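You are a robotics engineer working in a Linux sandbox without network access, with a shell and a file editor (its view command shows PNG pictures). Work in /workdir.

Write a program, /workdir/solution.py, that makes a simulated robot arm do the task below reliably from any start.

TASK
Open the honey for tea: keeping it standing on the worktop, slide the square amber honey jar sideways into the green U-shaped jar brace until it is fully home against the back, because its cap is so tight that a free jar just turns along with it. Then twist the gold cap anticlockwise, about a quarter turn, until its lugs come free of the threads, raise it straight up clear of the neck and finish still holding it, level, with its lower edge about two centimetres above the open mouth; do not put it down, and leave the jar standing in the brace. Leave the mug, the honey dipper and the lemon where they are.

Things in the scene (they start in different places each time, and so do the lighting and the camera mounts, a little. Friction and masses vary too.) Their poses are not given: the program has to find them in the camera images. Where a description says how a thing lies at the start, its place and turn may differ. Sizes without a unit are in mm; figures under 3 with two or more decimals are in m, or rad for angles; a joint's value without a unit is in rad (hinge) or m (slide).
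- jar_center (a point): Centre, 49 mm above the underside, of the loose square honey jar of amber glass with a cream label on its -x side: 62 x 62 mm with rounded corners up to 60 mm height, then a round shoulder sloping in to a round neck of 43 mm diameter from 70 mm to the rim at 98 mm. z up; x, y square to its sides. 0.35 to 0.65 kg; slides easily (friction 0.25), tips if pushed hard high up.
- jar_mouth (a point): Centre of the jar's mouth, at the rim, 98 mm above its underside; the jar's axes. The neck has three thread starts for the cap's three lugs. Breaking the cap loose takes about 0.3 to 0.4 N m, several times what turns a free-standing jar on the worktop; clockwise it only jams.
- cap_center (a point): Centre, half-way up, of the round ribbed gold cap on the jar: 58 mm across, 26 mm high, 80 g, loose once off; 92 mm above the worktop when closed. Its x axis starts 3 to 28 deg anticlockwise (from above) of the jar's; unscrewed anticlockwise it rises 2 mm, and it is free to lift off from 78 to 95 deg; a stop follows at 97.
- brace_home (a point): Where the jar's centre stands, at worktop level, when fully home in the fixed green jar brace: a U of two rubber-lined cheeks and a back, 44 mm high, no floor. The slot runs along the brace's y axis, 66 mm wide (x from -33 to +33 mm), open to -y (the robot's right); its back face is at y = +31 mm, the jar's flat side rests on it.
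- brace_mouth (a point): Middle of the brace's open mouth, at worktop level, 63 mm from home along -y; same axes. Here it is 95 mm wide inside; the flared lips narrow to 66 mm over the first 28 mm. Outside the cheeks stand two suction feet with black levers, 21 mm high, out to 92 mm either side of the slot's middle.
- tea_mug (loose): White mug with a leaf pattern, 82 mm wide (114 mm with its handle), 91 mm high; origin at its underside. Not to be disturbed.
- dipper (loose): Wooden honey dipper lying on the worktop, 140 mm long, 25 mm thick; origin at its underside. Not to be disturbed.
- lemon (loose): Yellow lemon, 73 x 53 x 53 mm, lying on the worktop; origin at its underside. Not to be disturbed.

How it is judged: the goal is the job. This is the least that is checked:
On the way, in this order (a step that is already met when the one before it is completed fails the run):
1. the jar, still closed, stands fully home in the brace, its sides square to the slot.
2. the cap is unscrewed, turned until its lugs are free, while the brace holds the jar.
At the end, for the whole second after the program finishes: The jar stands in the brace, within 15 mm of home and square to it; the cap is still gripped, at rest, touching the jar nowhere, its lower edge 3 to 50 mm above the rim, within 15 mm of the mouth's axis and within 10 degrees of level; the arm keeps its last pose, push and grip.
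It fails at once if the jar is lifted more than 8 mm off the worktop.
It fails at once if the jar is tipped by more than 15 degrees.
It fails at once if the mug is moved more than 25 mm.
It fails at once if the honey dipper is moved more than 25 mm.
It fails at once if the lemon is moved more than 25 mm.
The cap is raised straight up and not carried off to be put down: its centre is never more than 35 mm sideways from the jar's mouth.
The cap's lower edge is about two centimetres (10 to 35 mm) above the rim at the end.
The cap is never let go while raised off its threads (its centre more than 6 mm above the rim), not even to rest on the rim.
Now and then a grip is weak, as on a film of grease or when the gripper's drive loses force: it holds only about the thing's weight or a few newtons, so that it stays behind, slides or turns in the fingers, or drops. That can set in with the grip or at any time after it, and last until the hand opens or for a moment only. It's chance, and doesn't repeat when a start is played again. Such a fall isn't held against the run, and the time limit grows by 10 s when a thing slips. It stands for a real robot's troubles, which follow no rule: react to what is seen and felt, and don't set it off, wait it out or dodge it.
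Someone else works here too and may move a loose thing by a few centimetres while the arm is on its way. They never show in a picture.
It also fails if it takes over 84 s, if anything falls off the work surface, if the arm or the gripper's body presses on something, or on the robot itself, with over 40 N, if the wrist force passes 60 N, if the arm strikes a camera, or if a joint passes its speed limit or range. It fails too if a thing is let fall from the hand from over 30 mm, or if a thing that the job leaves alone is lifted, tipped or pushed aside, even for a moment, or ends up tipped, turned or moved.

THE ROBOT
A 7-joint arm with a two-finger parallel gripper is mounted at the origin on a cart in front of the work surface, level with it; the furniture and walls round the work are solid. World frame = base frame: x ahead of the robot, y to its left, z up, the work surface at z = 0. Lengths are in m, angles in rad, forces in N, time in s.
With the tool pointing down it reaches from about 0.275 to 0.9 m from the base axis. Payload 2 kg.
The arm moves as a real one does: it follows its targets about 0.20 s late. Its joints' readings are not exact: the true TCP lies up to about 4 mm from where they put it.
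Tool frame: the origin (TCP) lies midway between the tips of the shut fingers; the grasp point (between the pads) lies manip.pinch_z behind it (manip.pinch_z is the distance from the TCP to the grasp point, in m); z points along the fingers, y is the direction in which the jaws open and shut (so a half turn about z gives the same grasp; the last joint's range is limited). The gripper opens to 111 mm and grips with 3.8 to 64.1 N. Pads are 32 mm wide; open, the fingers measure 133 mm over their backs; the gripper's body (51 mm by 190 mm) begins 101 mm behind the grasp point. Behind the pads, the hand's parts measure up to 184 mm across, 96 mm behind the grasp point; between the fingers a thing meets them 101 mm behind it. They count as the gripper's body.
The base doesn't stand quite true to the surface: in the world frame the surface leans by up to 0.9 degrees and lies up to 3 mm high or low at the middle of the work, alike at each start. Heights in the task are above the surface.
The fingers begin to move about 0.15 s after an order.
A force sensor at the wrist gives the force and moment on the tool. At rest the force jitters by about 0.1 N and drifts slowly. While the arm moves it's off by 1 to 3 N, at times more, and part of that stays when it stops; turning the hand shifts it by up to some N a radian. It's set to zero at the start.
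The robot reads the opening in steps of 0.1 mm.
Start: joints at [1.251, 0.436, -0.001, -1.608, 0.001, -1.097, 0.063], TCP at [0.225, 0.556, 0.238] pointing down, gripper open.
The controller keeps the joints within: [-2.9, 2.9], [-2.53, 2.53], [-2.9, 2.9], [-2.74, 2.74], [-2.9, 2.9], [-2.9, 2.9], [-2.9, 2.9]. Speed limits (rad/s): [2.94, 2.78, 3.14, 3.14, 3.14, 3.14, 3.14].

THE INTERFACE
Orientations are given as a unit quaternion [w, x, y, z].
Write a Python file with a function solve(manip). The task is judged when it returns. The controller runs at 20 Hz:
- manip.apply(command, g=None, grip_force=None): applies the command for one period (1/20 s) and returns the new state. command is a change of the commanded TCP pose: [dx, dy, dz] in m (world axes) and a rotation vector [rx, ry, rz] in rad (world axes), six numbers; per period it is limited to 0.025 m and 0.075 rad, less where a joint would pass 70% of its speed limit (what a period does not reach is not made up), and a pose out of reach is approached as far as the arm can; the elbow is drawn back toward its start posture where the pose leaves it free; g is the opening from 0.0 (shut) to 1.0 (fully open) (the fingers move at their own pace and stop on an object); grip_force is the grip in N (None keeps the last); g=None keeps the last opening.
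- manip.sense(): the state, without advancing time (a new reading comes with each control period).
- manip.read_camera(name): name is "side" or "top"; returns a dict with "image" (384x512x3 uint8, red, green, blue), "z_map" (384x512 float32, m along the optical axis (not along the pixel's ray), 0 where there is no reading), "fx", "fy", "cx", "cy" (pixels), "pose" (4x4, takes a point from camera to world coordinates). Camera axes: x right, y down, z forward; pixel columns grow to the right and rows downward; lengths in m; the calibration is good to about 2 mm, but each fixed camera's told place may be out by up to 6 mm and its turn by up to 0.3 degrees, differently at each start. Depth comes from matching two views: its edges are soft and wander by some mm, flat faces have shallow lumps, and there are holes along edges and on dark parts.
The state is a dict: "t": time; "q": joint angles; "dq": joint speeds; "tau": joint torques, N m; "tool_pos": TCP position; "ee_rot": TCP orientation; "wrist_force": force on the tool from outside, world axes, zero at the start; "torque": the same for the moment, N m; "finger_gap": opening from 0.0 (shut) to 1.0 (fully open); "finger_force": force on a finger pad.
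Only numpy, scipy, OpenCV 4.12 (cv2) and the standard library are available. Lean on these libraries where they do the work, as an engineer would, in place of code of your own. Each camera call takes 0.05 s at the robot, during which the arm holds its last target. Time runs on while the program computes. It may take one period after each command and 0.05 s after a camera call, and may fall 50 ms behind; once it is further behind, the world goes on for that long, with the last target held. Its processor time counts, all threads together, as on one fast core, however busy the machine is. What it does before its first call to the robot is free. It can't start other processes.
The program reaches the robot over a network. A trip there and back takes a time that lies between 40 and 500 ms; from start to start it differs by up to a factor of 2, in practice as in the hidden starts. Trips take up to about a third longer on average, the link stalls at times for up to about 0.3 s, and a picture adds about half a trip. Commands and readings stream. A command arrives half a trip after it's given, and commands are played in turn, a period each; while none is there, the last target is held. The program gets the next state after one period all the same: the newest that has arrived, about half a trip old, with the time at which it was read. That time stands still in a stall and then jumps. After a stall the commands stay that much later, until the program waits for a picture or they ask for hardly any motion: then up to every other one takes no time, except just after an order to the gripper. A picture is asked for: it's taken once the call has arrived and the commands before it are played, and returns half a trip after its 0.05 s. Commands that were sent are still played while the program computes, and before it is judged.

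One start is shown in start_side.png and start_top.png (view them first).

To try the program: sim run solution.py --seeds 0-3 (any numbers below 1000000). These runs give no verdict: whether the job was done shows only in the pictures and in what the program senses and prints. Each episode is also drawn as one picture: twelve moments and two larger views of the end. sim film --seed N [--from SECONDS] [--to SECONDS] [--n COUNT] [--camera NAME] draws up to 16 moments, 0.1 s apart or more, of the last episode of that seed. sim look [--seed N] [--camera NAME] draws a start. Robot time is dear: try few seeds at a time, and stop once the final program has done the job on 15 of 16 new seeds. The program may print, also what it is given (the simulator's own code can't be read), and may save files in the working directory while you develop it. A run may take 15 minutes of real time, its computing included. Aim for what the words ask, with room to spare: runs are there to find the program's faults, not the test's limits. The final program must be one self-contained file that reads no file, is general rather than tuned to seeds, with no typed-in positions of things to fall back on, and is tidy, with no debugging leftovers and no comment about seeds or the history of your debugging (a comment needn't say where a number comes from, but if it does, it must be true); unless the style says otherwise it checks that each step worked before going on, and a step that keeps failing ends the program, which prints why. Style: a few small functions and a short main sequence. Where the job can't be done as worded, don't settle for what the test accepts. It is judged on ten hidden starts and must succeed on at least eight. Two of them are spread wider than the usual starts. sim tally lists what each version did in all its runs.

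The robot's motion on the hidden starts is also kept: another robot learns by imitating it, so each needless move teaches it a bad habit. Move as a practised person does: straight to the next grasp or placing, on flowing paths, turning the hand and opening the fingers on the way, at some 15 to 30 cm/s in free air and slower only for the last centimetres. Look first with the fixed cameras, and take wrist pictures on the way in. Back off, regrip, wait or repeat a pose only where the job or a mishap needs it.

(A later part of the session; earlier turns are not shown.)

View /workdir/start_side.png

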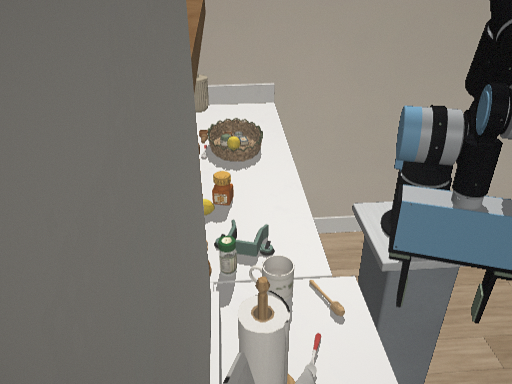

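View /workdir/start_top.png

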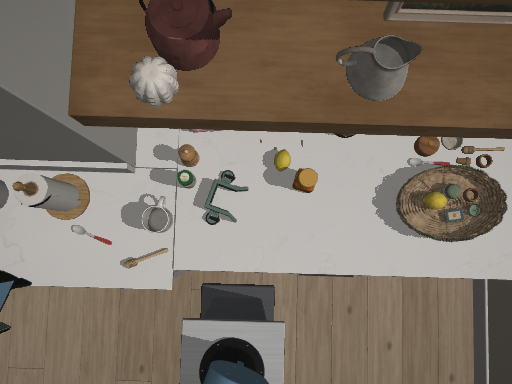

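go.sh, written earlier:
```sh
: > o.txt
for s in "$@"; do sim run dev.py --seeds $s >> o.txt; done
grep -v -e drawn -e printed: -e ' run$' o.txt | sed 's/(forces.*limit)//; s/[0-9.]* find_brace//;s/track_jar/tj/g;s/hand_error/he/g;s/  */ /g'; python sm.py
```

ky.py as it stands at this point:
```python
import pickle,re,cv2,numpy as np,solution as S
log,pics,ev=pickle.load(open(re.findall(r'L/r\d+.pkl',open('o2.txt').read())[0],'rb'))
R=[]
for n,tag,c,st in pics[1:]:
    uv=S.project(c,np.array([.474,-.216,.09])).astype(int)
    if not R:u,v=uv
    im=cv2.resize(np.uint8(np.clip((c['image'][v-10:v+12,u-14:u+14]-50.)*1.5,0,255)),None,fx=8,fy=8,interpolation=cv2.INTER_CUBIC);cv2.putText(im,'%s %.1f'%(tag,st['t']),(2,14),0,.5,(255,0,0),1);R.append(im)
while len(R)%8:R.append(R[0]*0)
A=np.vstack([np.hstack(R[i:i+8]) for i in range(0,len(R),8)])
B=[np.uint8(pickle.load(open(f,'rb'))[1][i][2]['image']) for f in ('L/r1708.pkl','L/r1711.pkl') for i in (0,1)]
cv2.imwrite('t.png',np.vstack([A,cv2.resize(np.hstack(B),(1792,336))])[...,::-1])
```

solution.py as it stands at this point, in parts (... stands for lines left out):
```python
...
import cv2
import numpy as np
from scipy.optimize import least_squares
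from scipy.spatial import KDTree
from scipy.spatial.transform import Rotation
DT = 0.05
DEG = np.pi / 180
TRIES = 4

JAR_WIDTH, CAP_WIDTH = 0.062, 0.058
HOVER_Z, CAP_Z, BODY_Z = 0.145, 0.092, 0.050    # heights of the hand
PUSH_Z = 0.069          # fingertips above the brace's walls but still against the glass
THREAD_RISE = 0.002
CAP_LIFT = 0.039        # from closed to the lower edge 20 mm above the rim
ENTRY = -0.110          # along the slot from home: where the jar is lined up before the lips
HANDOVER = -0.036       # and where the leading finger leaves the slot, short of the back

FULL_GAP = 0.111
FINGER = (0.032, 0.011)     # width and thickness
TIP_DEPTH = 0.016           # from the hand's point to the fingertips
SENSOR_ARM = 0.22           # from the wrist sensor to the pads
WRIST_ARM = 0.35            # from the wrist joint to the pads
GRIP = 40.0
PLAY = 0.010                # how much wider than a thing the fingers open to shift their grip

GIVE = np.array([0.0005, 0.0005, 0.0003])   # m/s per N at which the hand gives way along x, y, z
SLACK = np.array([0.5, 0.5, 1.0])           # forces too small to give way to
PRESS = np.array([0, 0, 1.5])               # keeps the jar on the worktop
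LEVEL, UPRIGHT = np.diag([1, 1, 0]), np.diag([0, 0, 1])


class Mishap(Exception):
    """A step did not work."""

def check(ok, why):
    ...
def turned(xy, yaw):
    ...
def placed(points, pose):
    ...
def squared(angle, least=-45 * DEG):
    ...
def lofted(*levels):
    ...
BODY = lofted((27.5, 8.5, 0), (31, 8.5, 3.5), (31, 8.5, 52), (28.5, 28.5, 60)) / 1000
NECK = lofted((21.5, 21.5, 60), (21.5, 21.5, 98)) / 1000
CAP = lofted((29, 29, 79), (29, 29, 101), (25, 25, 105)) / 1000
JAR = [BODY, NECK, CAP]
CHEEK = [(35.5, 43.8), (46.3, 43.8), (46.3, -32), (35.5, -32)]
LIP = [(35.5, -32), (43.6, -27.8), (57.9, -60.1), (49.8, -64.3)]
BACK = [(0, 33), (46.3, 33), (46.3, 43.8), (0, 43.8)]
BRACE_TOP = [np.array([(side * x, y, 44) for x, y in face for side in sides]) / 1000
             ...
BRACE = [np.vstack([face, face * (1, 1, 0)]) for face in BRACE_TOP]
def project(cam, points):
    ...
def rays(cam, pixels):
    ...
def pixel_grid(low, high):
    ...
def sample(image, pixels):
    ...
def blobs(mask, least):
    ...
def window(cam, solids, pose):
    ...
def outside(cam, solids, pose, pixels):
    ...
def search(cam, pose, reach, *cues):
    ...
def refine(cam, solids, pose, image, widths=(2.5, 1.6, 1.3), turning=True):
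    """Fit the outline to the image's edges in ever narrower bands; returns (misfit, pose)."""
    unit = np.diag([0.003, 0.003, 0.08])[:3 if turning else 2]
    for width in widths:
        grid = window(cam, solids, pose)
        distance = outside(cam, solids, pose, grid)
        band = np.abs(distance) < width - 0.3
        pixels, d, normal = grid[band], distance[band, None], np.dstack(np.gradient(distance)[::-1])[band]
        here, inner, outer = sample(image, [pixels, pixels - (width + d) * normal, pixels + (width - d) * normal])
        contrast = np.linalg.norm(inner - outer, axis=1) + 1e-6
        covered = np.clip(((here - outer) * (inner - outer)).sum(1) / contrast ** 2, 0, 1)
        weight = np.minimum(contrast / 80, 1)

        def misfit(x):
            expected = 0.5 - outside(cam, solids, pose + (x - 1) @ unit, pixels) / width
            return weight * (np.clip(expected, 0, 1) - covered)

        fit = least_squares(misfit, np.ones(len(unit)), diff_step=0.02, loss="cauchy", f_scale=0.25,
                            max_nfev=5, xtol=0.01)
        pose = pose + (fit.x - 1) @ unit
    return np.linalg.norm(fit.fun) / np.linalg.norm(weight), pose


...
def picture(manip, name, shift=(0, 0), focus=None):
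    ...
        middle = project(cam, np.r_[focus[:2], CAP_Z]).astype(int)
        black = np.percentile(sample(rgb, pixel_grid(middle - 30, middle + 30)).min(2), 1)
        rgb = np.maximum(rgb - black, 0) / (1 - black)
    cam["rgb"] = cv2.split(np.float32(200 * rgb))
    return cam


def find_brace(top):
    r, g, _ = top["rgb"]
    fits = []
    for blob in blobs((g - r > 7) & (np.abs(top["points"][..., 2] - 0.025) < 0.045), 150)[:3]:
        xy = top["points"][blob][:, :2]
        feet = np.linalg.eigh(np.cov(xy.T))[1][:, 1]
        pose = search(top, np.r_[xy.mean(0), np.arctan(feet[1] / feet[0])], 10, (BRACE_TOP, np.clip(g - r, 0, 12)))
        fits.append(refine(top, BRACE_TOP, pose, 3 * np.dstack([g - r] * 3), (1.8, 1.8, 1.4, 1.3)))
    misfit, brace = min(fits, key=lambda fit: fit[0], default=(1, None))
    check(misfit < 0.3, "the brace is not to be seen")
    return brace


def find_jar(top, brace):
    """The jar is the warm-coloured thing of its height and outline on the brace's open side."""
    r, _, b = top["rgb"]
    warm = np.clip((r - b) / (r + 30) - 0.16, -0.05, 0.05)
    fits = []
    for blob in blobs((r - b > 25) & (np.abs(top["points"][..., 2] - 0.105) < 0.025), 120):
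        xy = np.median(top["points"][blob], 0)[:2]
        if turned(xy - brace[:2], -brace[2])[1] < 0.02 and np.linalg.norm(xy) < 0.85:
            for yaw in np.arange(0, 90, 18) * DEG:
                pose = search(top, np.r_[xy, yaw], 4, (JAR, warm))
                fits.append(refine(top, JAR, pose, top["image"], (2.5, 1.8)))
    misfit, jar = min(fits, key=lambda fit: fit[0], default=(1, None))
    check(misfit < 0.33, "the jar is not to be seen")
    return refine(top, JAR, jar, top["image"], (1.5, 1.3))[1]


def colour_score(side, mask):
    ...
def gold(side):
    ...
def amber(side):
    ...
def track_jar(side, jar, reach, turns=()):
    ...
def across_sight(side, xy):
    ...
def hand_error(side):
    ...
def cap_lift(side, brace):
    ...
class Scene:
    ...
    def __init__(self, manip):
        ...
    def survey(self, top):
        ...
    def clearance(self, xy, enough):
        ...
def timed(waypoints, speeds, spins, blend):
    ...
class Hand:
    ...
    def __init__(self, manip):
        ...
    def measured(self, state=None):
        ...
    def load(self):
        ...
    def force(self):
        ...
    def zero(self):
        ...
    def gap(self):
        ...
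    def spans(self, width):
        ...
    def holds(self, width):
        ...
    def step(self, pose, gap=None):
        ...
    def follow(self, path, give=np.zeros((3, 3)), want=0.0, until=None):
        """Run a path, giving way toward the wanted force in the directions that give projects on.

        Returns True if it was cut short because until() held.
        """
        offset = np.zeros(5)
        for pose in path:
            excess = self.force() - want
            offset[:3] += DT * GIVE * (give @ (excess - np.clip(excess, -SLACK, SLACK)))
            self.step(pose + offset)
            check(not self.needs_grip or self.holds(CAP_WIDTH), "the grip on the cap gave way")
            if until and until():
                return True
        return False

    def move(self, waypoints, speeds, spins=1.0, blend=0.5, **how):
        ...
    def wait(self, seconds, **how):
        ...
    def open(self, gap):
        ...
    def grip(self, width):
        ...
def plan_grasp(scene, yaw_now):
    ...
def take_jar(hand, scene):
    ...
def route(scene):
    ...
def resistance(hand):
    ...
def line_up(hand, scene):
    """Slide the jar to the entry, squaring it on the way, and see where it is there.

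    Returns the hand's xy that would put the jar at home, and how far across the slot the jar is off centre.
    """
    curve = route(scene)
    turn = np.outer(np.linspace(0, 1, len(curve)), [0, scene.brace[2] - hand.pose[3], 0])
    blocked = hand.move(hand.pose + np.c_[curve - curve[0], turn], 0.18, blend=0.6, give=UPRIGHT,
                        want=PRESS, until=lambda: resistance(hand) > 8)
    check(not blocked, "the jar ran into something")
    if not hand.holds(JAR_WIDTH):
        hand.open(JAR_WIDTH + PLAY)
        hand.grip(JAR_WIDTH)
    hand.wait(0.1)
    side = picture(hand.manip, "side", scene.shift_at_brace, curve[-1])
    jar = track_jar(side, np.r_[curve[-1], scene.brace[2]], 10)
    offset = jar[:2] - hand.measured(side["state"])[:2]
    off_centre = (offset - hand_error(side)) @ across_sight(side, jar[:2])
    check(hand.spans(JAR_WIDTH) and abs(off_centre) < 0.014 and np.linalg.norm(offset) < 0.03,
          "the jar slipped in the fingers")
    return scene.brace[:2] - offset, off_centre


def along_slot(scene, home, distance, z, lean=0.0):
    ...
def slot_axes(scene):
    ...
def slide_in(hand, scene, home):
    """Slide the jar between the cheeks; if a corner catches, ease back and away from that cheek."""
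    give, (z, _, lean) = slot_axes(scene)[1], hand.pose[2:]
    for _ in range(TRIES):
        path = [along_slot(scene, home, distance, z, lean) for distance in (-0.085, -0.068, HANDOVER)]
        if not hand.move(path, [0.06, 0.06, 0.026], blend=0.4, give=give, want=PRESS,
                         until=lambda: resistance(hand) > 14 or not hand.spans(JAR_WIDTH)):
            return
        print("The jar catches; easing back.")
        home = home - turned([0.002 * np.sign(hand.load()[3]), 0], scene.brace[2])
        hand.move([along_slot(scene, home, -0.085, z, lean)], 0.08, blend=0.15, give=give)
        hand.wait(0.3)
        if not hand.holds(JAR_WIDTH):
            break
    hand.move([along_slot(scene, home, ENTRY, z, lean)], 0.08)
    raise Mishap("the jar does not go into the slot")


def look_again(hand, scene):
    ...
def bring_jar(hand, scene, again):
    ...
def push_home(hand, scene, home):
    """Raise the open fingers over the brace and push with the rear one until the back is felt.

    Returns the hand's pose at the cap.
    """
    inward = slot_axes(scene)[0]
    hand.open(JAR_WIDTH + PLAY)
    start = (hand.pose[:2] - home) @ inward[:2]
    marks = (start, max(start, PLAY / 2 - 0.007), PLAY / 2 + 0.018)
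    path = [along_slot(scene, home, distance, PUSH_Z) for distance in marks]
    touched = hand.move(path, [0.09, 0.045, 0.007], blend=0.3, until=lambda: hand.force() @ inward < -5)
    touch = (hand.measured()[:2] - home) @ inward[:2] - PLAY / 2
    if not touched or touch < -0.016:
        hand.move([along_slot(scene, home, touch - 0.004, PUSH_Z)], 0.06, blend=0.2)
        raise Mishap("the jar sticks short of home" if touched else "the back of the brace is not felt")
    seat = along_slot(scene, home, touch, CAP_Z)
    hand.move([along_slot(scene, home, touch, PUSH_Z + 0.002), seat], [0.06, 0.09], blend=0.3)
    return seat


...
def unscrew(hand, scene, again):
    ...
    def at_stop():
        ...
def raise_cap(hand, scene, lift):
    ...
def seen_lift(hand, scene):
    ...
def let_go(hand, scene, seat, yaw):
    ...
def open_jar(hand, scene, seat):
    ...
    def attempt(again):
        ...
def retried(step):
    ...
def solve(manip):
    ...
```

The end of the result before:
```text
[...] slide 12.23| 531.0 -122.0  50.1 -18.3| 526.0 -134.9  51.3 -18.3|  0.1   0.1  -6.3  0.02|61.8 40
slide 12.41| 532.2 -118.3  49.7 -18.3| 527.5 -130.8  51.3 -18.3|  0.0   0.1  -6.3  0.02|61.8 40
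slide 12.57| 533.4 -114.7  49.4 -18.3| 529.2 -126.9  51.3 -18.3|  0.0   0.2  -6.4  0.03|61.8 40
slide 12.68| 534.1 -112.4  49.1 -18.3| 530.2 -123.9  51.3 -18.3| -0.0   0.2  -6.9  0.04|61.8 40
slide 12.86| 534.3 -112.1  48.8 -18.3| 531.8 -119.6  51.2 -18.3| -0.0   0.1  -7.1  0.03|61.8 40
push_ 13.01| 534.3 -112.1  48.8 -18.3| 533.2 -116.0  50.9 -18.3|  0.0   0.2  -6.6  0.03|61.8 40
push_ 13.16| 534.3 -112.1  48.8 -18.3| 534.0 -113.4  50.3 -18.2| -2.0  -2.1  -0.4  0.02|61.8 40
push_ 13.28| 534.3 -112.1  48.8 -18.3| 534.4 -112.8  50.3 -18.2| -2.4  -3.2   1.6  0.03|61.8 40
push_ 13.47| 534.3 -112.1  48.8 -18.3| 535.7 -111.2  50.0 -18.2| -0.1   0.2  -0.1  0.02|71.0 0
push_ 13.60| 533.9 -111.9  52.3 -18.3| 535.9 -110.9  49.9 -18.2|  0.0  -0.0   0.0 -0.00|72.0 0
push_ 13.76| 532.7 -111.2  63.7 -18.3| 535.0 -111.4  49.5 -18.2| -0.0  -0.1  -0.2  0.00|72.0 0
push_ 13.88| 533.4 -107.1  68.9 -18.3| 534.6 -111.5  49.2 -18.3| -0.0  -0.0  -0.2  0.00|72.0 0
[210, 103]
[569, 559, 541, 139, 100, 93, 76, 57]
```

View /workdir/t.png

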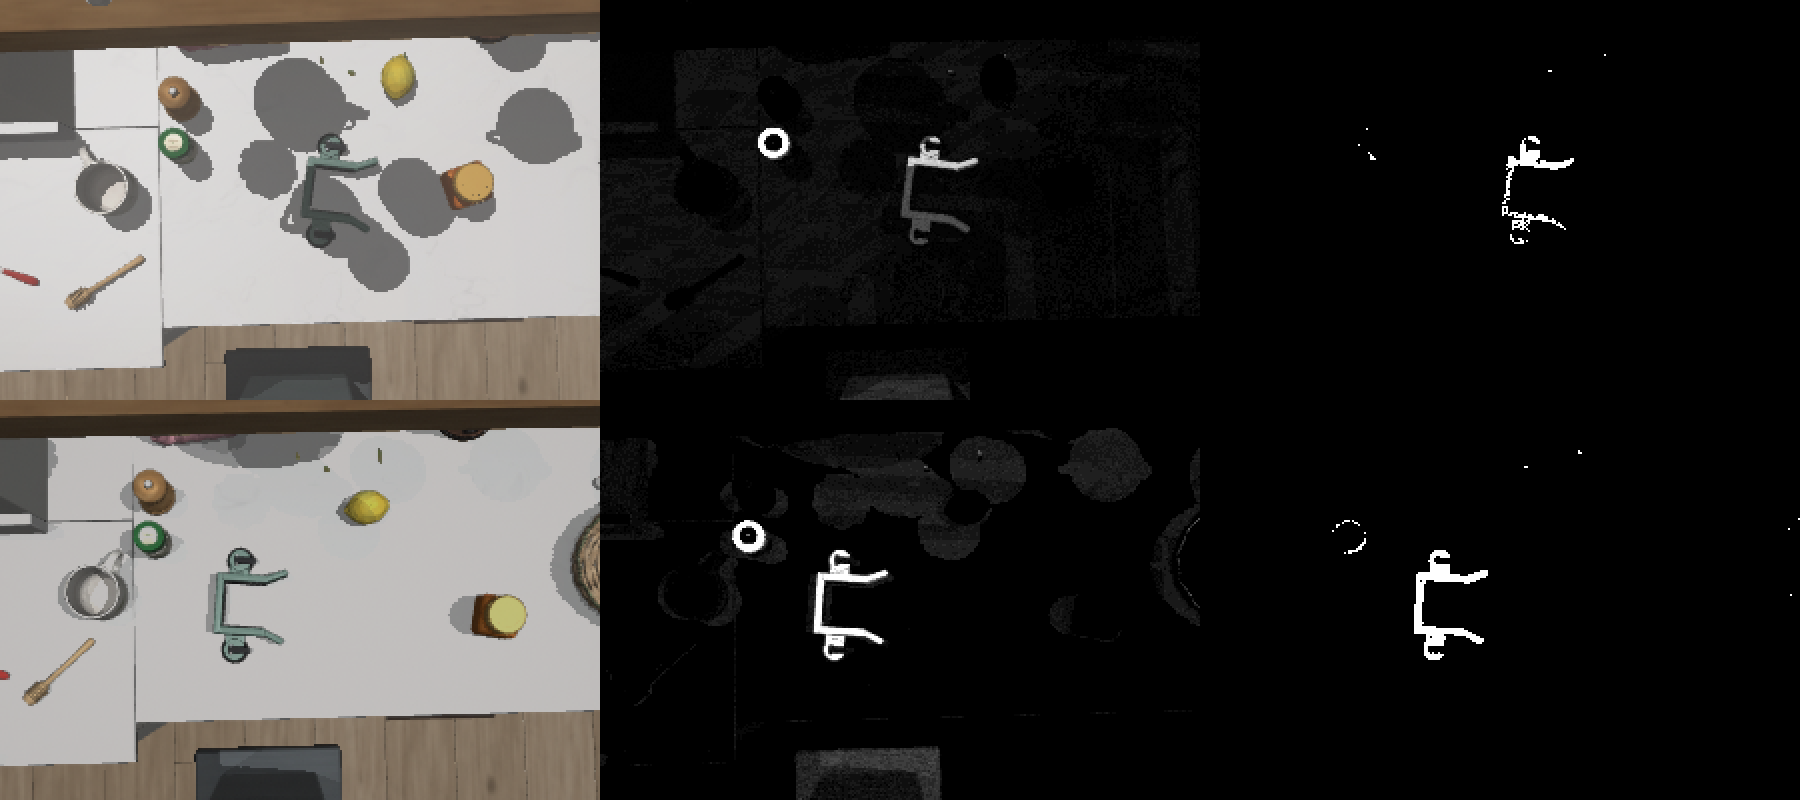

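```bash
cd /workdir; python - <<'E'
exec(open('ed.py').read())
between('def find_brace','def find_jar','''def find_brace(top):
    r, g, _ = top["rgb"]
    green = (g - r) / (g + 15)
    mask = cv2.morphologyEx(np.uint8(green > 0.055), cv2.MORPH_CLOSE, np.ones((3, 3)))
    fits = []
    for blob in blobs(mask & (np.abs(top["points"][..., 2] - 0.025) < 0.045), 150)[:3]:
        xy = top["points"][blob][:, :2]
        feet = np.linalg.eigh(np.cov(xy.T))[1][:, 1]
        pose = search(top, np.r_[xy.mean(0), np.arctan(feet[1] / feet[0])], 10, (BRACE_TOP, np.clip(green, 0, 0.1)))
        fits.append(refine(top, BRACE_TOP, pose, 4 * np.dstack([g - r] * 3), (1.8, 1.8, 1.4, 1.3)))
    misfit, brace = min(fits, key=lambda fit: fit[0], default=(1, None))
    check(misfit < 0.27, "the brace is not to be seen")
    return brace


''')
rep("excess - np.clip(excess, -SLACK, SLACK)))","np.clip(excess, -MOST, MOST) - np.clip(excess, -SLACK, SLACK)))")
rep("PRESS = np","MOST = np.array([15, 15, 5])                # and beyond which it gives no faster\nPRESS = np")
rep("[0.06, 0.06, 0.026]","[0.06, 0.06, 0.02]")
rep("resistance(hand) > 14","resistance(hand) > 6")
rep("0.08, blend=0.15, give=give)","0.2, blend=0.1)")
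rep('''    inward = slot_axes(scene)[0]
    hand.open(JAR''','''    inward, give = slot_axes(scene)
    hand.open(JAR''')
rep('''blend=0.3, until=lambda: hand.force() @ inward < -5)
''','''blend=0.3, give=give @ LEVEL,
                        until=lambda: -hand.force() @ inward > 4.5 + np.linalg.norm(give @ LEVEL @ hand.force()))
''')
save()
E
python v9.py | cut -c1-100 | awk '{printf "%s ", $0; print ""}' | grep -o -e 'fit [0-9.]*' -e 'not to.*' | sort | uniq -c
cat > x4.py <<'E'

def _solve(manip):
    hand=Hand(manip);scene=Scene(manip);take_jar(hand,scene);home,oc=line_up(hand,scene);slide_in(hand,scene,home)
    TAG[0]='probe';X=np.r_[turned([1,0],scene.brace[2]),0];out=[]
    hand.move([hand.pose+(0,0,.004,0,0)],.02);hand.wait(.4);p0=hand.pose;f0=hand.force()@X
    for s in(1,-1):
        hand.move([p0+np.r_[X,0,0]*s*.008],.005,blend=.1,until=lambda:-(hand.force()@X-f0)*s>2.)
        out.append((hand.measured()[:2]-home)@X[:2]*1e3)
    EV.append('probe %.1f %.1f centre %.2f'%(*out,np.mean(out)))
E
python mkdev.py x4.py; sim run dev.py --seeds 20-31 > o.txt; grep -e probe -e catch -e wrist o.txt | sed 's/(forces.*limit)//; s/[0-9.]* find_brace//;s/track_jar/tj/g;s/hand_error/he/g;s/  */ /g'; cp o.txt probe.txt
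```

```text
      3 fit 0.09
     22 fit 0.10
     17 fit 0.11
      5 fit 0.12
      2 fit 0.13
      1 fit 0.14
 peaks : {'wrist_N': 12.26, 'joint_speed': 0.28}
 [495.2 25.9 -0.7] | 0.0 find_jar [ 419.1 -230.1 62.3] | 0.0 tj [8.4 0.8 0. ] | 0.0 plan_grasp -28 0.0 100 | 4.0 tj [-0. -0. 0.] | 4.0 he [-3.6 0.3] | 7.8 tj [ -1.7 -11. 0. ] | 7.8 he [-2.6 0.1] | 7.8 line_up [6.9, 11.3, -4.0] | probe 2.6 -1.4 centre 0.60
 peaks : {'wrist_N': 17.45, 'joint_speed': 0.25}
 [527.8 -46.2 -16.7] | 0.0 find_jar [ 471.9 -196.2 72.2] | 0.0 tj [-10.5 -0. 0. ] | 0.0 plan_grasp -18 0.0 100 | 4.0 tj [ 0.1 -1.1 0. ] | 4.0 he [ 2.6 -0.2] | 7.2 tj [ 1.6 -1.3 0. ] | 7.2 he [ 5.3 -0.3] | 7.2 line_up [-4.5, -0.8, -0.8] | probe 4.0 -0.1 centre 1.92
 peaks : {'wrist_N': 11.28, 'joint_speed': 0.32}
 [523.5 44.3 4.1] | 0.0 find_jar [ 479.3 -161.7 49. ] | 0.0 tj [0.5 5.4 0. ] | 0.0 plan_grasp 49 0.0 100 | 3.9 tj [ 0.2 -0.3 0. ] | 3.9 he [-5.2 0.5] | 7.9 tj [ 2.7 -3.8 0. ] | 7.9 he [-2. 0.] | 7.9 line_up [3.3, 2.7, -1.0] | probe 2.5 -1.5 centre 0.48
 peaks : {'wrist_N': 12.41, 'joint_speed': 0.29}
 [514.3 -48.5 -16.1] | 0.0 find_jar [ 399.8 -157.6 79.3] | 0.0 tj [2. 2.7 0. ] | 0.0 plan_grasp -11 0.0 100 | 3.8 tj [-0.1 -1.2 0. ] | 3.8 he [-3.6 0.4] | 7.1 tj [-0.1 -3.5 0. ] | 7.1 he [ 0.2 -0. ] | 7.1 line_up [2.3, 4.2, -3.3] | probe 3.6 -0.6 centre 1.54
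 peaks : {'wrist_N': 12.04, 'joint_speed': 0.28}
 [491.5 -57.2 -1.3] | 0.0 find_jar [ 474.6 -275.8 37.7] | 0.0 tj [ 7.9 -14.4 0. ] | 0.0 plan_grasp 38 0.0 100 | 4.2 tj [-0.1 -0.1 0. ] | 4.2 he [-10.8 1. ] | 7.7 tj [-4.8 2.6 0. ] | 7.7 he [-6.9 0.3] | 7.7 line_up [16.8, -4.8, -10.1] | probe 2.4 -1.6 centre 0.38
 peaks : {'wrist_N': 16.23, 'joint_speed': 0.34}
 [536.8 -10.6 -6.3] | 0.0 find_jar [ 345.9 -271.6 12.1] | 0.0 tj [ 0.2 10.2 0. ] | 0.0 plan_grasp 12 0.0 100 | 4.1 tj [-0.1 0.3 0. ] | 4.1 he [-6.1 1. ] | 8.2 tj [-2.7 -4.7 0. ] | 8.2 he [-6.2 0. ] | 8.2 line_up [7.9, 2.6, -2.0] | probe 1.9 -2.1 centre -0.08
 peaks : {'wrist_N': 12.74, 'joint_speed': 0.27}
 [506.8 -39.3 6.2] | 0.0 find_jar [ 452.4 -280.3 30.3] | 0.0 tj [8.4 8.8 0. ] | 0.0 plan_grasp 30 0.0 100 | 4.3 tj [-0.2 -1.2 0. ] | 4.3 he [-12.9 1.2] | 8.1 tj [-2.7 1.8 0. ] | 8.1 he [-7.7 0.1] | 8.1 line_up [15.7, -4.9, -8.5] | probe 1.9 -2.1 centre -0.09
 peaks : {'wrist_N': 12.55, 'joint_speed': 0.29}
 [ 436.2 -129. -7.9] | 0.0 find_jar [ 419.1 -269.5 13. ] | 0.0 tj [-10.7 15.5 0. ] | 0.0 plan_grasp 13 0.0 100 | 4.2 tj [-0.2 -2.2 0. ] | 4.2 he [ 2.1 -0.3] | 7.5 tj [ 0.5 -8.8 0. ] | 7.5 he [ 3.7 -0.4] | 7.5 line_up [-2.7, 7.3, -1.2] | probe 2.9 -1.1 centre 0.91
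 peaks : {'wrist_N': 10.18, 'joint_speed': 0.23}
 [462.6 -37.8 -18.8] | 0.0 find_jar [ 538.8 -174.1 4.2] | 0.0 tj [-0.6 3.8 0. ] | 0.0 plan_grasp 4 0.0 100 | 3.9 tj [ 0. -2.7 0. ] | 3.9 he [-3.1 0. ] | 7.5 tj [-1.4 2.2 0. ] | 7.5 he [-1.9 0.2] | 7.5 line_up [5.6, -2.1, -3.0] | probe 4.1 -0.0 centre 2.02
 peaks : {'wrist_N': 23.07, 'joint_speed': 0.32}
 [465.3 -10.7 -9.9] | 0.0 find_jar [ 362.7 -229.3 74.5] | 0.0 tj [ 4.4 19.1 0. ] | 0.0 plan_grasp -15 0.0 100 | 4.1 tj [-1. -5.9 0. ] | 4.1 he [-5.7 0.8] | 7.8 tj [-0.7 -3.7 0. ] | 7.8 he [-3.6 0.3] | 7.8 line_up [6.5, 2.7, -3.1] | probe 2.9 -1.3 centre 0.79
 peaks : {'wrist_N': 10.69, 'joint_speed': 0.27}
 [455.8 -69.9 2.1] | 0.0 find_jar [ 466.2 -322.6 20.5] | 0.0 tj [ 9.9 -0.4 0. ] | 0.0 plan_grasp 20 0.0 100 | 4.4 tj [0.1 0.6 0. ] | 4.4 he [-6.2 0.4] | 8.0 tj [ 0.9 -8.5 0. ] | 8.0 he [-4.5 0.2] | 8.0 line_up [7.0, 6.4, -2.0] | probe 2.4 -1.7 centre 0.38
 peaks : {'wrist_N': 11.93, 'joint_speed': 0.25}
 [507.6 -20. -2.9] | 0.0 find_jar [ 554.4 -279.2 25.6] | 0.0 tj [-10.3 -7.9 0. ] | 0.0 plan_grasp 26 3.1 100 | 4.4 tj [ 0.1 -1.7 0. ] | 4.4 he [ 4.3 -0. ] | 8.2 tj [-0.9 -8.5 0. ] | 8.2 he [ 6.5 -0.2] | 8.2 line_up [-3.1, 8.6, -3.6] | probe 3.0 -1.1 centre 0.97
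```

```bash
cd /workdir; cat > v11.py <<'E'
import solution as S,pickle,re,numpy as np,cv2
from solution import *
class M:
    def __init__(s,c):s.c=c
    def read_camera(s,n):return s.c[n]
    def sense(s):return s.c.get('st')
import inspect
src=inspect.getsource(S.refine).replace("weight = np.minimum(contrast / 80, 1)","weight = np.minimum(contrast / 80, 1)*(1 if 'vis' not in cam else sample(cam['vis'],[pixels])[0])")
exec(src,S.__dict__)
D=[]
for f in re.findall(r'L/r\d+.pkl',open('probe.txt').read())+['L/r2050.pkl','L/r2051.pkl','L/r2085.pkl','L/r2104.pkl']:
    log,pics,ev=pickle.load(open(f,'rb'));sc=Scene(M({'top':pics[0][2],'side':pics[1][2]}))
    c=[p[2] for p in pics if p[1]=='line_up'][0];side=picture(M({'side':c,'st':c['state']}),'side',(0,0),c['state']['tool_pos'])
    g=np.r_[sc.brace[:2]+turned([0,ENTRY],sc.brace[2]),sc.brace[2]];j0=track_jar(side,g,10)
    cen=float(ev[-1].split()[-1]) if 'probe' in ev[-1] else np.nan
    t=[float(e.split()[-1].strip('][')) for e in ev if 'push_home' in e];row=[sc.brace[2]/DEG,cen,t[0] if t else np.nan]
    r,gr,b=side['rgb']
    for v in range(4):
        side.pop('vis',0)
        if v in(0,2):side['vis']=np.float32(cv2.erode(np.uint8((r>25)&(b<r+12)),np.ones((3,3))))
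        if v==3:side['vis']=np.float32(cv2.erode(np.uint8((r>25)&(b<r+12)&(gr<r+4)),np.ones((5,5))))
        j=S.refine(side,[BODY] if v in(1,2) else JAR,j0,side['image'],turning=False)[1]
        d=turned((j-j0)[:2],-sc.brace[2])*1e3;row+=[cen+d[0],d[1]]
    D.append(row)
D=np.array(D);np.set_printoptions(suppress=True,linewidth=150);print(D[np.argsort(D[:,0])].round(1));print(np.nanmean(D,0).round(2),np.nanstd(D,0).round(2))
E
python v11.py
```

```text
[[-19.1   nan  -3.2   nan   0.4   nan  -0.    nan   0.4   nan   0.6]
 [-18.8   2.    nan   1.9  -0.4   2.1  -0.7   2.   -0.5   2.   -0.4]
 [-18.3   nan  -4.8   nan  -0.    nan  -0.4   nan  -0.1   nan   0. ]
 [-16.7   1.9   nan   2.   -0.5   2.   -0.7   2.   -0.5   2.1  -0.3]
 [-16.1   1.5   nan   1.3   0.2   1.7  -0.7   1.4   0.    1.3   0.1]
 [-14.6   nan  -7.2   nan  -0.1   nan  -0.2   nan  -0.3   nan   0.1]
 [ -9.9   0.8   nan   0.8   0.    0.6  -0.1   0.6  -0.1   0.7   0. ]
 [ -7.9   0.9   nan   0.9  -0.1   0.9  -0.2   0.9  -0.3   0.9  -0.1]
 [ -6.7   nan  -4.6   nan  -0.1   nan  -0.1   nan   0.    nan   0.2]
 [ -6.3  -0.1   nan  -0.2   0.2  -0.1   0.   -0.2   0.2  -0.3   0.6]
 [ -2.9   1.    nan   1.    0.4   0.7   0.1   0.7   0.2   1.    0.6]
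 [ -1.3   0.4   nan   0.4  -0.1   0.7  -0.7   0.7  -0.6   0.2  -0.2]
 [ -0.7   0.6   nan   0.6   0.1   0.4   0.1   0.4   0.1   0.6   0.2]
 [  2.1   0.4   nan   0.4   0.2   0.6   0.    0.6   0.1   0.5   0.4]
 [  4.1   0.5   nan   0.5  -0.1   0.4  -0.3   0.4  -0.2   0.4  -0.1]
 [  6.2  -0.1   nan  -0.1   0.1  -0.2  -0.1  -0.2  -0.   -0.2   0.2]]
[-7.93  0.82 -4.95  0.79 -0.    0.81 -0.24  0.76 -0.1   0.78  0.11] [8.35 0.67 1.44 0.66 0.23 0.73 0.28 0.67 0.27 0.72 0.31]
```

```bash
cd /workdir; python - <<'E'
exec(open('ed.py').read())
rep("\nFULL_GAP =","SIGHT_BIAS = 0.0045     # there the side camera places the held jar this much too far away, as touch shows\n\nFULL_GAP =")
rep('''ENTRY = -0.110          # along the slot from home: where the jar is lined up before the lips
HANDOVER = -0.036       # and where the leading finger leaves the slot, short of the back
''','''HANDOVER = -0.036       # along the slot from home: where the leading finger must leave the slot
ENTRY = -0.110          # and where the jar is lined up before the lips
''')
rep('''    offset = jar[:2] - hand.measured(side["state"])[:2]
    off_centre = (offset - hand_error(side)) @ across_sight(side, jar[:2])
    check(hand.spans(JAR_WIDTH) and abs(off_centre) < 0.014 and''','''    across = across_sight(side, jar[:2])
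    offset = jar[:2] + SIGHT_BIAS * turned(across, 90 * DEG) - hand.measured(side["state"])[:2]
    off_centre = (offset - hand_error(side)) @ across
    check(hand.spans(JAR_WIDTH) and abs(off_centre) < 0.018 and''')
save()
E
python mkdev.py; bash go.sh 40-55
```

```text
seed 40: ran (22.61 s, 0.23 s of it while the program computed)
 peaks : {'wrist_N': 12.87, 'joint_speed': 0.26}
 The jar is open and the cap is held above it.
 [496.5 -43.8 -18. ] | 0.0 find_jar [ 523.7 -299.2 50.1] | 0.0 tj [5.6 6.6 0. ] | 0.0 plan_grasp -40 0.0 100 | 4.4 tj [-0.1 -0.2 0. ] | 4.4 he [-9.5 -0.2] | 8.2 tj [ 0.2 -9.3 0. ] | 8.2 he [-8.4 0.3] | 8.2 line_up [9.6, 7.3, -2.7] | 14.7 push_home [0. 0.2] | 20.9 cap_lift 39.0
 L/r2792.pkl
seed 41: ran (22.59 s, 0.21 s of it while the program computed)
 peaks : {'wrist_N': 10.6, 'joint_speed': 0.28}
 The jar is open and the cap is held above it.
 [462.5 63.2 10.8] | 0.0 find_jar [ 449.7 -372. 19.2] | 0.0 tj [ 1.1 -20.1 0. ] | 0.0 plan_grasp 19 0.0 100 | 4.4 tj [-0. -2.2 0. ] | 4.4 he [-5.4 0.5] | 9.3 tj [-1.6 -3.1 0. ] | 9.3 he [-6.6 0.4] | 9.3 line_up [7.0, -3.7, -1.1] | 15.6 push_home [ 0. -0.2] | 20.9 cap_lift 40.0
 L/r2796.pkl
seed 42: ran (21.71 s, 0.24 s of it while the program computed)
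 peaks : {'wrist_N': 14.39, 'joint_speed': 0.26}
 The jar is open and the cap is held above it.
 [498.2 -93.3 5.8] | 0.0 find_jar [ 544.7 -277.1 60.3] | 0.0 tj [1. 5.8 0. ] | 0.0 plan_grasp -30 2.2 100 | 4.3 tj [-0.1 -1.5 0. ] | 4.3 he [-0.8 -0. ] | 7.7 tj [ 2.1 -8.1 0. ] | 7.7 he [ 1.2 -0. ] | 7.7 line_up [1.2, 1.3, -2.2] | 14.5 push_home [0. 0.4] | 19.9 cap_lift 39.0
 L/r2794.pkl
seed 43: ran (21.37 s, 0.25 s of it while the program computed)
 peaks : {'wrist_N': 11.45, 'joint_speed': 0.31}
 The jar is open and the cap is held above it.
 [ 507.3 -160.1 11.4] | 0.0 find_jar [ 401.3 -344.9 -1.9] | 0.0 tj [-8.2 -1.1 0. ] | 0.0 plan_grasp -2 0.0 100 | 4.4 tj [-0.3 -2.9 0. ] | 4.4 he [-3.5 0.4] | 8.1 tj [-1.4 -3.4 0. ] | 8.1 he [-1.9 0. ] | 8.1 line_up [5.2, -3.7, -4.0] | 14.3 push_home [ 0. -0.9] | 19.6 cap_lift 40.0
 L/r2797.pkl
seed 44: ran (22.58 s, 0.21 s of it while the program computed)
 peaks : {'wrist_N': 10.4, 'joint_speed': 0.26}
 The jar is open and the cap is held above it.
 [529.2 -44.9 16.1] | 0.0 find_jar [ 510.2 -294.6 43. ] | 0.0 tj [-4.3 -7.8 0. ] | 0.0 plan_grasp 43 0.0 100 | 4.3 tj [-0. 0.5 0. ] | 4.3 he [ 3.1 -0.2] | 8.3 tj [-1.1 -3.3 0. ] | 8.3 he [4.4 0. ] | 8.3 line_up [-0.7, -0.9, -3.9] | 14.8 push_home [-0. 0.8] | 20.7 cap_lift 40.0
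 L/r2826.pkl
seed 45: ran (22.7 s, 0.21 s of it while the program computed)
 peaks : {'wrist_N': 12.89, 'joint_speed': 0.26}
 The jar is open and the cap is held above it.
 [496.4 -83.4 10. ] | 0.0 find_jar [ 581. -301.7 4.5] | 0.0 tj [-0.6 14.1 0. ] | 0.0 plan_grasp 4 7.4 100 | 4.5 tj [ 0. -0.5 0. ] | 4.5 he [2.7 0. ] | 8.1 tj [ 2.3 -7.8 0. ] | 8.1 he [ 2.5 -0.1] | 8.1 line_up [-2.3, 2.3, 0.2] | 15.2 push_home [0. 1.5] | 20.8 cap_lift 38.0
 L/r2829.pkl
seed 46: ran (26.47 s, 0.21 s of it while the program computed)
 peaks : {'wrist_N': 10.26, 'joint_speed': 0.26}
 Trying again: the grip on the cap gave way.
 The jar is open and the cap is held above it.
 [ 434. -151.5 3.1] | 0.0 find_jar [ 531.2 -385.4 37.3] | 0.0 tj [-0.9 18.3 0. ] | 0.0 plan_grasp 37 2.2 100 | 4.7 tj [-0. 0.2 0. ] | 4.7 he [-0.4 0. ] | 8.7 tj [ 2.7 -8. 0. ] | 8.7 he [ 2. -0.1] | 8.7 line_up [-0.8, 2.6, -0.8] | 15.2 push_home [-0. -0.4] | 16.1 cap_lift 5.0 | 24.6 cap_lift 39.0
 L/r2837.pkl
seed 47: ran (22.76 s, 0.25 s of it while the program computed)
 peaks : {'wrist_N': 11.83, 'joint_speed': 0.33}
 The jar is open and the cap is held above it.
 [456.1 2.7 -16.3] | 0.0 find_jar [ 596.5 -246.7 41.7] | 0.0 tj [-10.9 10.4 0. ] | 0.0 plan_grasp 42 12.0 100 | 4.4 tj [-0. -1.5 0. ] | 4.4 he [-2.7 0. ] | 8.8 tj [-2.7 4.6 0. ] | 8.8 he [ 1.3 -0.1] | 8.8 line_up [8.6, -7.1, -8.7] | 15.4 push_home [0. 0.4] | 20.9 cap_lift 38.0
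 L/r2850.pkl
seed 48: ran (22.72 s, 0.18 s of it while the program computed)
 peaks : {'wrist_N': 13.02, 'joint_speed': 0.26}
 The jar is open and the cap is held above it.
 [479.6 -4.6 5.6] | 0.0 find_jar [ 500.4 -248.1 90.8] | 0.0 tj [2.3 4.9 0. ] | 0.0 plan_grasp 1 0.0 100 | 4.2 tj [-0. -0.9 0. ] | 4.2 he [-1.1 0. ] | 8.0 tj [ -0.1 -10.7 0. ] | 8.0 he [ 2.9 -0.2] | 8.0 line_up [1.8, 5.0, -4.0] | 14.6 push_home [-0. -1.6] | 20.9 cap_lift 41.0
 L/r2859.pkl
seed 49: ran (23.64 s, 0.23 s of it while the program computed)
 peaks : {'wrist_N': 9.35, 'joint_speed': 0.3}
 The jar is open and the cap is held above it.
 [505.2 -18.9 2.9] | 0.0 find_jar [ 437.8 -434.9 39. ] | 0.0 tj [ 1.8 19.6 0. ] | 0.0 plan_grasp 39 0.0 100 | 4.7 tj [ 0.1 -0.6 0. ] | 4.7 he [-4.1 0.5] | 9.3 tj [ 0.6 -0. 0. ] | 9.3 he [ 0. -0.] | 9.3 line_up [4.2, -5.3, -4.7] | 16.4 push_home [-0. 4.4] | 21.7 cap_lift 40.0
 L/r2862.pkl
seed 50: ran (23.43 s, 0.23 s of it while the program computed)
 peaks : {'wrist_N': 12.87, 'joint_speed': 0.28}
 The jar is open and the cap is held above it.
 [500.2 -45.7 16. ] | 0.0 find_jar [ 440.5 -328.3 36.2] | 0.0 tj [ 4.7 12.9 0. ] | 0.0 plan_grasp 36 0.0 100 | 4.4 tj [-0.1 -0.6 0. ] | 4.4 he [-11.9 1.4] | 8.4 tj [ 3.3 -5. 0. ] | 8.4 he [-10.5 0.3] | 8.4 line_up [9.3, -4.1, 0.4] | 15.6 push_home [-0. 4.1] | 21.6 cap_lift 39.0
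 L/r2875.pkl
seed 51: ran (24.4 s, 0.22 s of it while the program computed)
 peaks : {'wrist_N': 11.94, 'joint_speed': 0.26}
 Trying again: the grip on the cap gave way.
 The jar is open and the cap is held above it.
 [526.7 9. -11.9] | 0.0 find_jar [ 476.8 -290.1 44.8] | 0.0 tj [1.9 3.6 0. ] | 0.0 plan_grasp -45 0.0 100 | 4.2 tj [0.1 0.5 0. ] | 4.2 he [-3.2 0.1] | 8.2 tj [ 4.1 -0.2 0. ] | 8.2 he [-4. 0.1] | 8.2 line_up [0.7, -3.6, 3.9] | 14.4 push_home [ 0. -0.3] | 15.3 cap_lift 1.0 | 22.7 cap_lift 39.0
 L/r2878.pkl
seed 52: ran (21.93 s, 0.23 s of it while the program computed)
 peaks : {'wrist_N': 11.29, 'joint_speed': 0.26}
 The jar is open and the cap is held above it.
 [ 434.5 -118.6 -19.9] | 0.0 find_jar [ 544.7 -306.1 76.4] | 0.0 tj [-0.9 1.9 0. ] | 0.0 plan_grasp -14 2.5 100 | 4.4 tj [-0.1 0.3 0. ] | 4.4 he [-1.4 0. ] | 8.3 tj [ 0.1 -7.3 0. ] | 8.3 he [-0.5 0.1] | 8.3 line_up [2.7, 1.8, -2.5] | 14.9 push_home [0. 1.6] | 20.3 cap_lift 39.0
 L/r2891.pkl
seed 53: ran (21.92 s, 0.29 s of it while the program computed)
 peaks : {'wrist_N': 13.52, 'joint_speed': 0.26}
 The jar is open and the cap is held above it.
 [446.9 78.5 14.9] | 0.0 find_jar [ 467.7 -162.5 8.8] | 0.0 tj [-4.5 -2.8 0. ] | 0.0 plan_grasp 9 0.0 100 | 4.1 tj [-0.1 -1.4 0. ] | 4.1 he [-3.2 0.3] | 7.9 tj [ 0.2 -12. 0. ] | 7.9 he [-1.3 0.1] | 7.9 line_up [5.7, 6.5, -2.0] | 14.2 push_home [ 0. -2.8] | 20.1 cap_lift 42.0
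 L/r2901.pkl
seed 54: ran (23.07 s, 0.22 s of it while the program computed)
 peaks : {'wrist_N': 14.54, 'joint_speed': 0.32}
 The jar is open and the cap is held above it.
 [457.3 19. 1.6] | 0.0 find_jar [ 382.4 -400.8 68.1] | 0.0 tj [-11.8 11.9 0. ] | 0.0 plan_grasp -22 0.0 100 | 4.6 tj [-0.5 -4.3 0. ] | 4.6 he [ 3.2 -0.3] | 9.4 tj [-2.7 -7.3 0. ] | 9.4 he [ 5.9 -0.5] | 9.4 line_up [0.2, 3.3, -5.7] | 15.9 push_home [0. 0.3] | 21.2 cap_lift 39.0
 L/r2909.pkl
seed 55: ran (20.83 s, 0.21 s of it while the program computed)
 peaks : {'wrist_N': 11.85, 'joint_speed': 0.28}
 The jar is open and the cap is held above it.
 [492.9 -13.7 -11.8] | 0.0 find_jar [ 426.8 -188.6 57.6] | 0.0 tj [8.4 3.7 0. ] | 0.0 plan_grasp -32 0.0 100 | 3.8 tj [ 0.2 -0.7 0. ] | 3.8 he [-9.7 0.8] | 7.1 tj [ 1.5 -3. 0. ] | 7.1 he [-7.5 0.4] | 7.1 line_up [8.4, -0.7, -0.7] | 13.6 push_home [ 0. -0.2] | 18.9 cap_lift 40.0
 L/r2917.pkl
r2792 line xy2 z-6/9 slid xy3 z-0/12 push xy12 z-2/3 unsc xy12 z-2/6 rais xy3 z-1/0 | brk 0.07 stop 78 T0.7 end 67 dxy 0.6 lift 39.2 fz -0.8 q7 1.03 
r2796 line xy3 z-7/8 slid xy5 z-3/7 push xy11 z-3/3 unsc xy8 z-7/2 rais xy3 z-1/-0 | brk 0.05 stop 62 T1.7 end 51 dxy 0.9 lift 37.9 fz -0.6 q7 1.14 
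r2794 line xy1 z-7/5 slid xy3 z1/14 push xy12 z-3/2 unsc xy12 z-9/4 rais xy3 z-2/-0 | brk 0.06 stop 61 T1.9 end 50 dxy 1.5 lift 37.9 fz -0.9 q7 1.29 
r2797 line xy3 z-8/12 slid xy2 z1/6 push xy10 z-2/5 unsc xy11 z-7/2 rais xy3 z-1/0 | brk 0.07 stop 60 T1.6 end 49 dxy 0.3 lift 38.2 fz -0.8 q7 1.49 
r2826 line xy2 z-5/5 slid xy4 z2/8 push xy11 z-3/3 unsc xy8 z-6/3 rais xy3 z-2/1 | brk 0.06 stop 69 T1.5 end 58 dxy 1.2 lift 38.2 fz -0.6 q7 1.50 
r2829 line xy2 z-4/8 slid xy4 z1/11 push xy12 z-4/1 unsc xy8 z-12/4 rais xy4 z-9/1 | brk 0.06 stop 62 T2.0 end 51 dxy 1.0 lift 37.9 fz -1.3 q7 1.36 
r2837 line xy3 z-4/3 slid xy4 z4/7 push xy11 z-2/4 unsc xy8 z-5/5 rais xy3 z-1/1 | brk 0.06 stop 69 T1.8 end 58 dxy 0.3 lift 40.4 fz -1.0 q7 1.54 weak 15.6-16.7
r2850 line xy4 z1/8 slid xy5 z-3/10 push xy13 z-3/5 unsc xy8 z-5/3 rais xy3 z-1/1 | brk 0.04 stop 61 T1.9 end 50 dxy 2.1 lift 38.0 fz -0.4 q7 1.40 
r2859 line xy3 z-0/9 slid xy3 z-5/6 push xy14 z-4/2 unsc xy11 z-3/5 rais xy3 z-2/1 | brk 0.08 stop 79 T1.0 end 68 dxy 1.2 lift 38.9 fz -0.8 q7 1.40 
r2862 line xy4 z-4/7 slid xy5 z-1/7 push xy10 z-3/3 unsc xy9 z-3/4 rais xy3 z-1/1 | brk 0.07 stop 64 T0.8 end 53 dxy 0.9 lift 38.2 fz -0.9 q7 1.55 
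r2875 line xy3 z-6/4 slid xy3 z0/11 push xy11 z-3/2 unsc xy10 z-12/3 rais xy2 z-2/-0 | brk 0.06 stop 73 T1.5 end 62 dxy 0.8 lift 38.2 fz -0.8 q7 1.56 
r2878 line xy2 z-5/9 slid xy2 z-4/7 push xy13 z-2/2 unsc xy7 z-3/4 rais xy2 z-1/-0 | brk 0.04 stop 56 T1.2 end 45 dxy 0.8 lift 40.0 fz -0.7 q7 0.69 weak 15.0-15.7
r2891 line xy1 z-6/6 slid xy3 z-1/7 push xy12 z-3/3 unsc xy8 z-3/6 rais xy2 z-1/1 | brk 0.06 stop 65 T0.8 end 54 dxy 0.3 lift 38.3 fz -0.6 q7 0.96 
r2901 line xy3 z-3/8 slid xy3 z-2/7 push xy15 z-4/6 unsc xy12 z-4/6 rais xy3 z-2/0 | brk 0.07 stop 71 T1.0 end 60 dxy 0.3 lift 38.4 fz -0.7 q7 1.26 
r2909 line xy3 z-6/8 slid xy3 z-1/7 push xy16 z-2/4 unsc xy8 z-4/3 rais xy5 z-2/3 | brk 0.07 stop 62 T1.7 end 51 dxy 1.2 lift 38.1 fz -0.7 q7 0.99 
r2917 line xy2 z-6/6 slid xy3 z-4/7 push xy13 z-2/6 unsc xy9 z-3/5 rais xy2 z-1/0 | brk 0.08 stop 62 T1.1 end 51 dxy 1.0 lift 38.3 fz -0.8 q7 0.83
```

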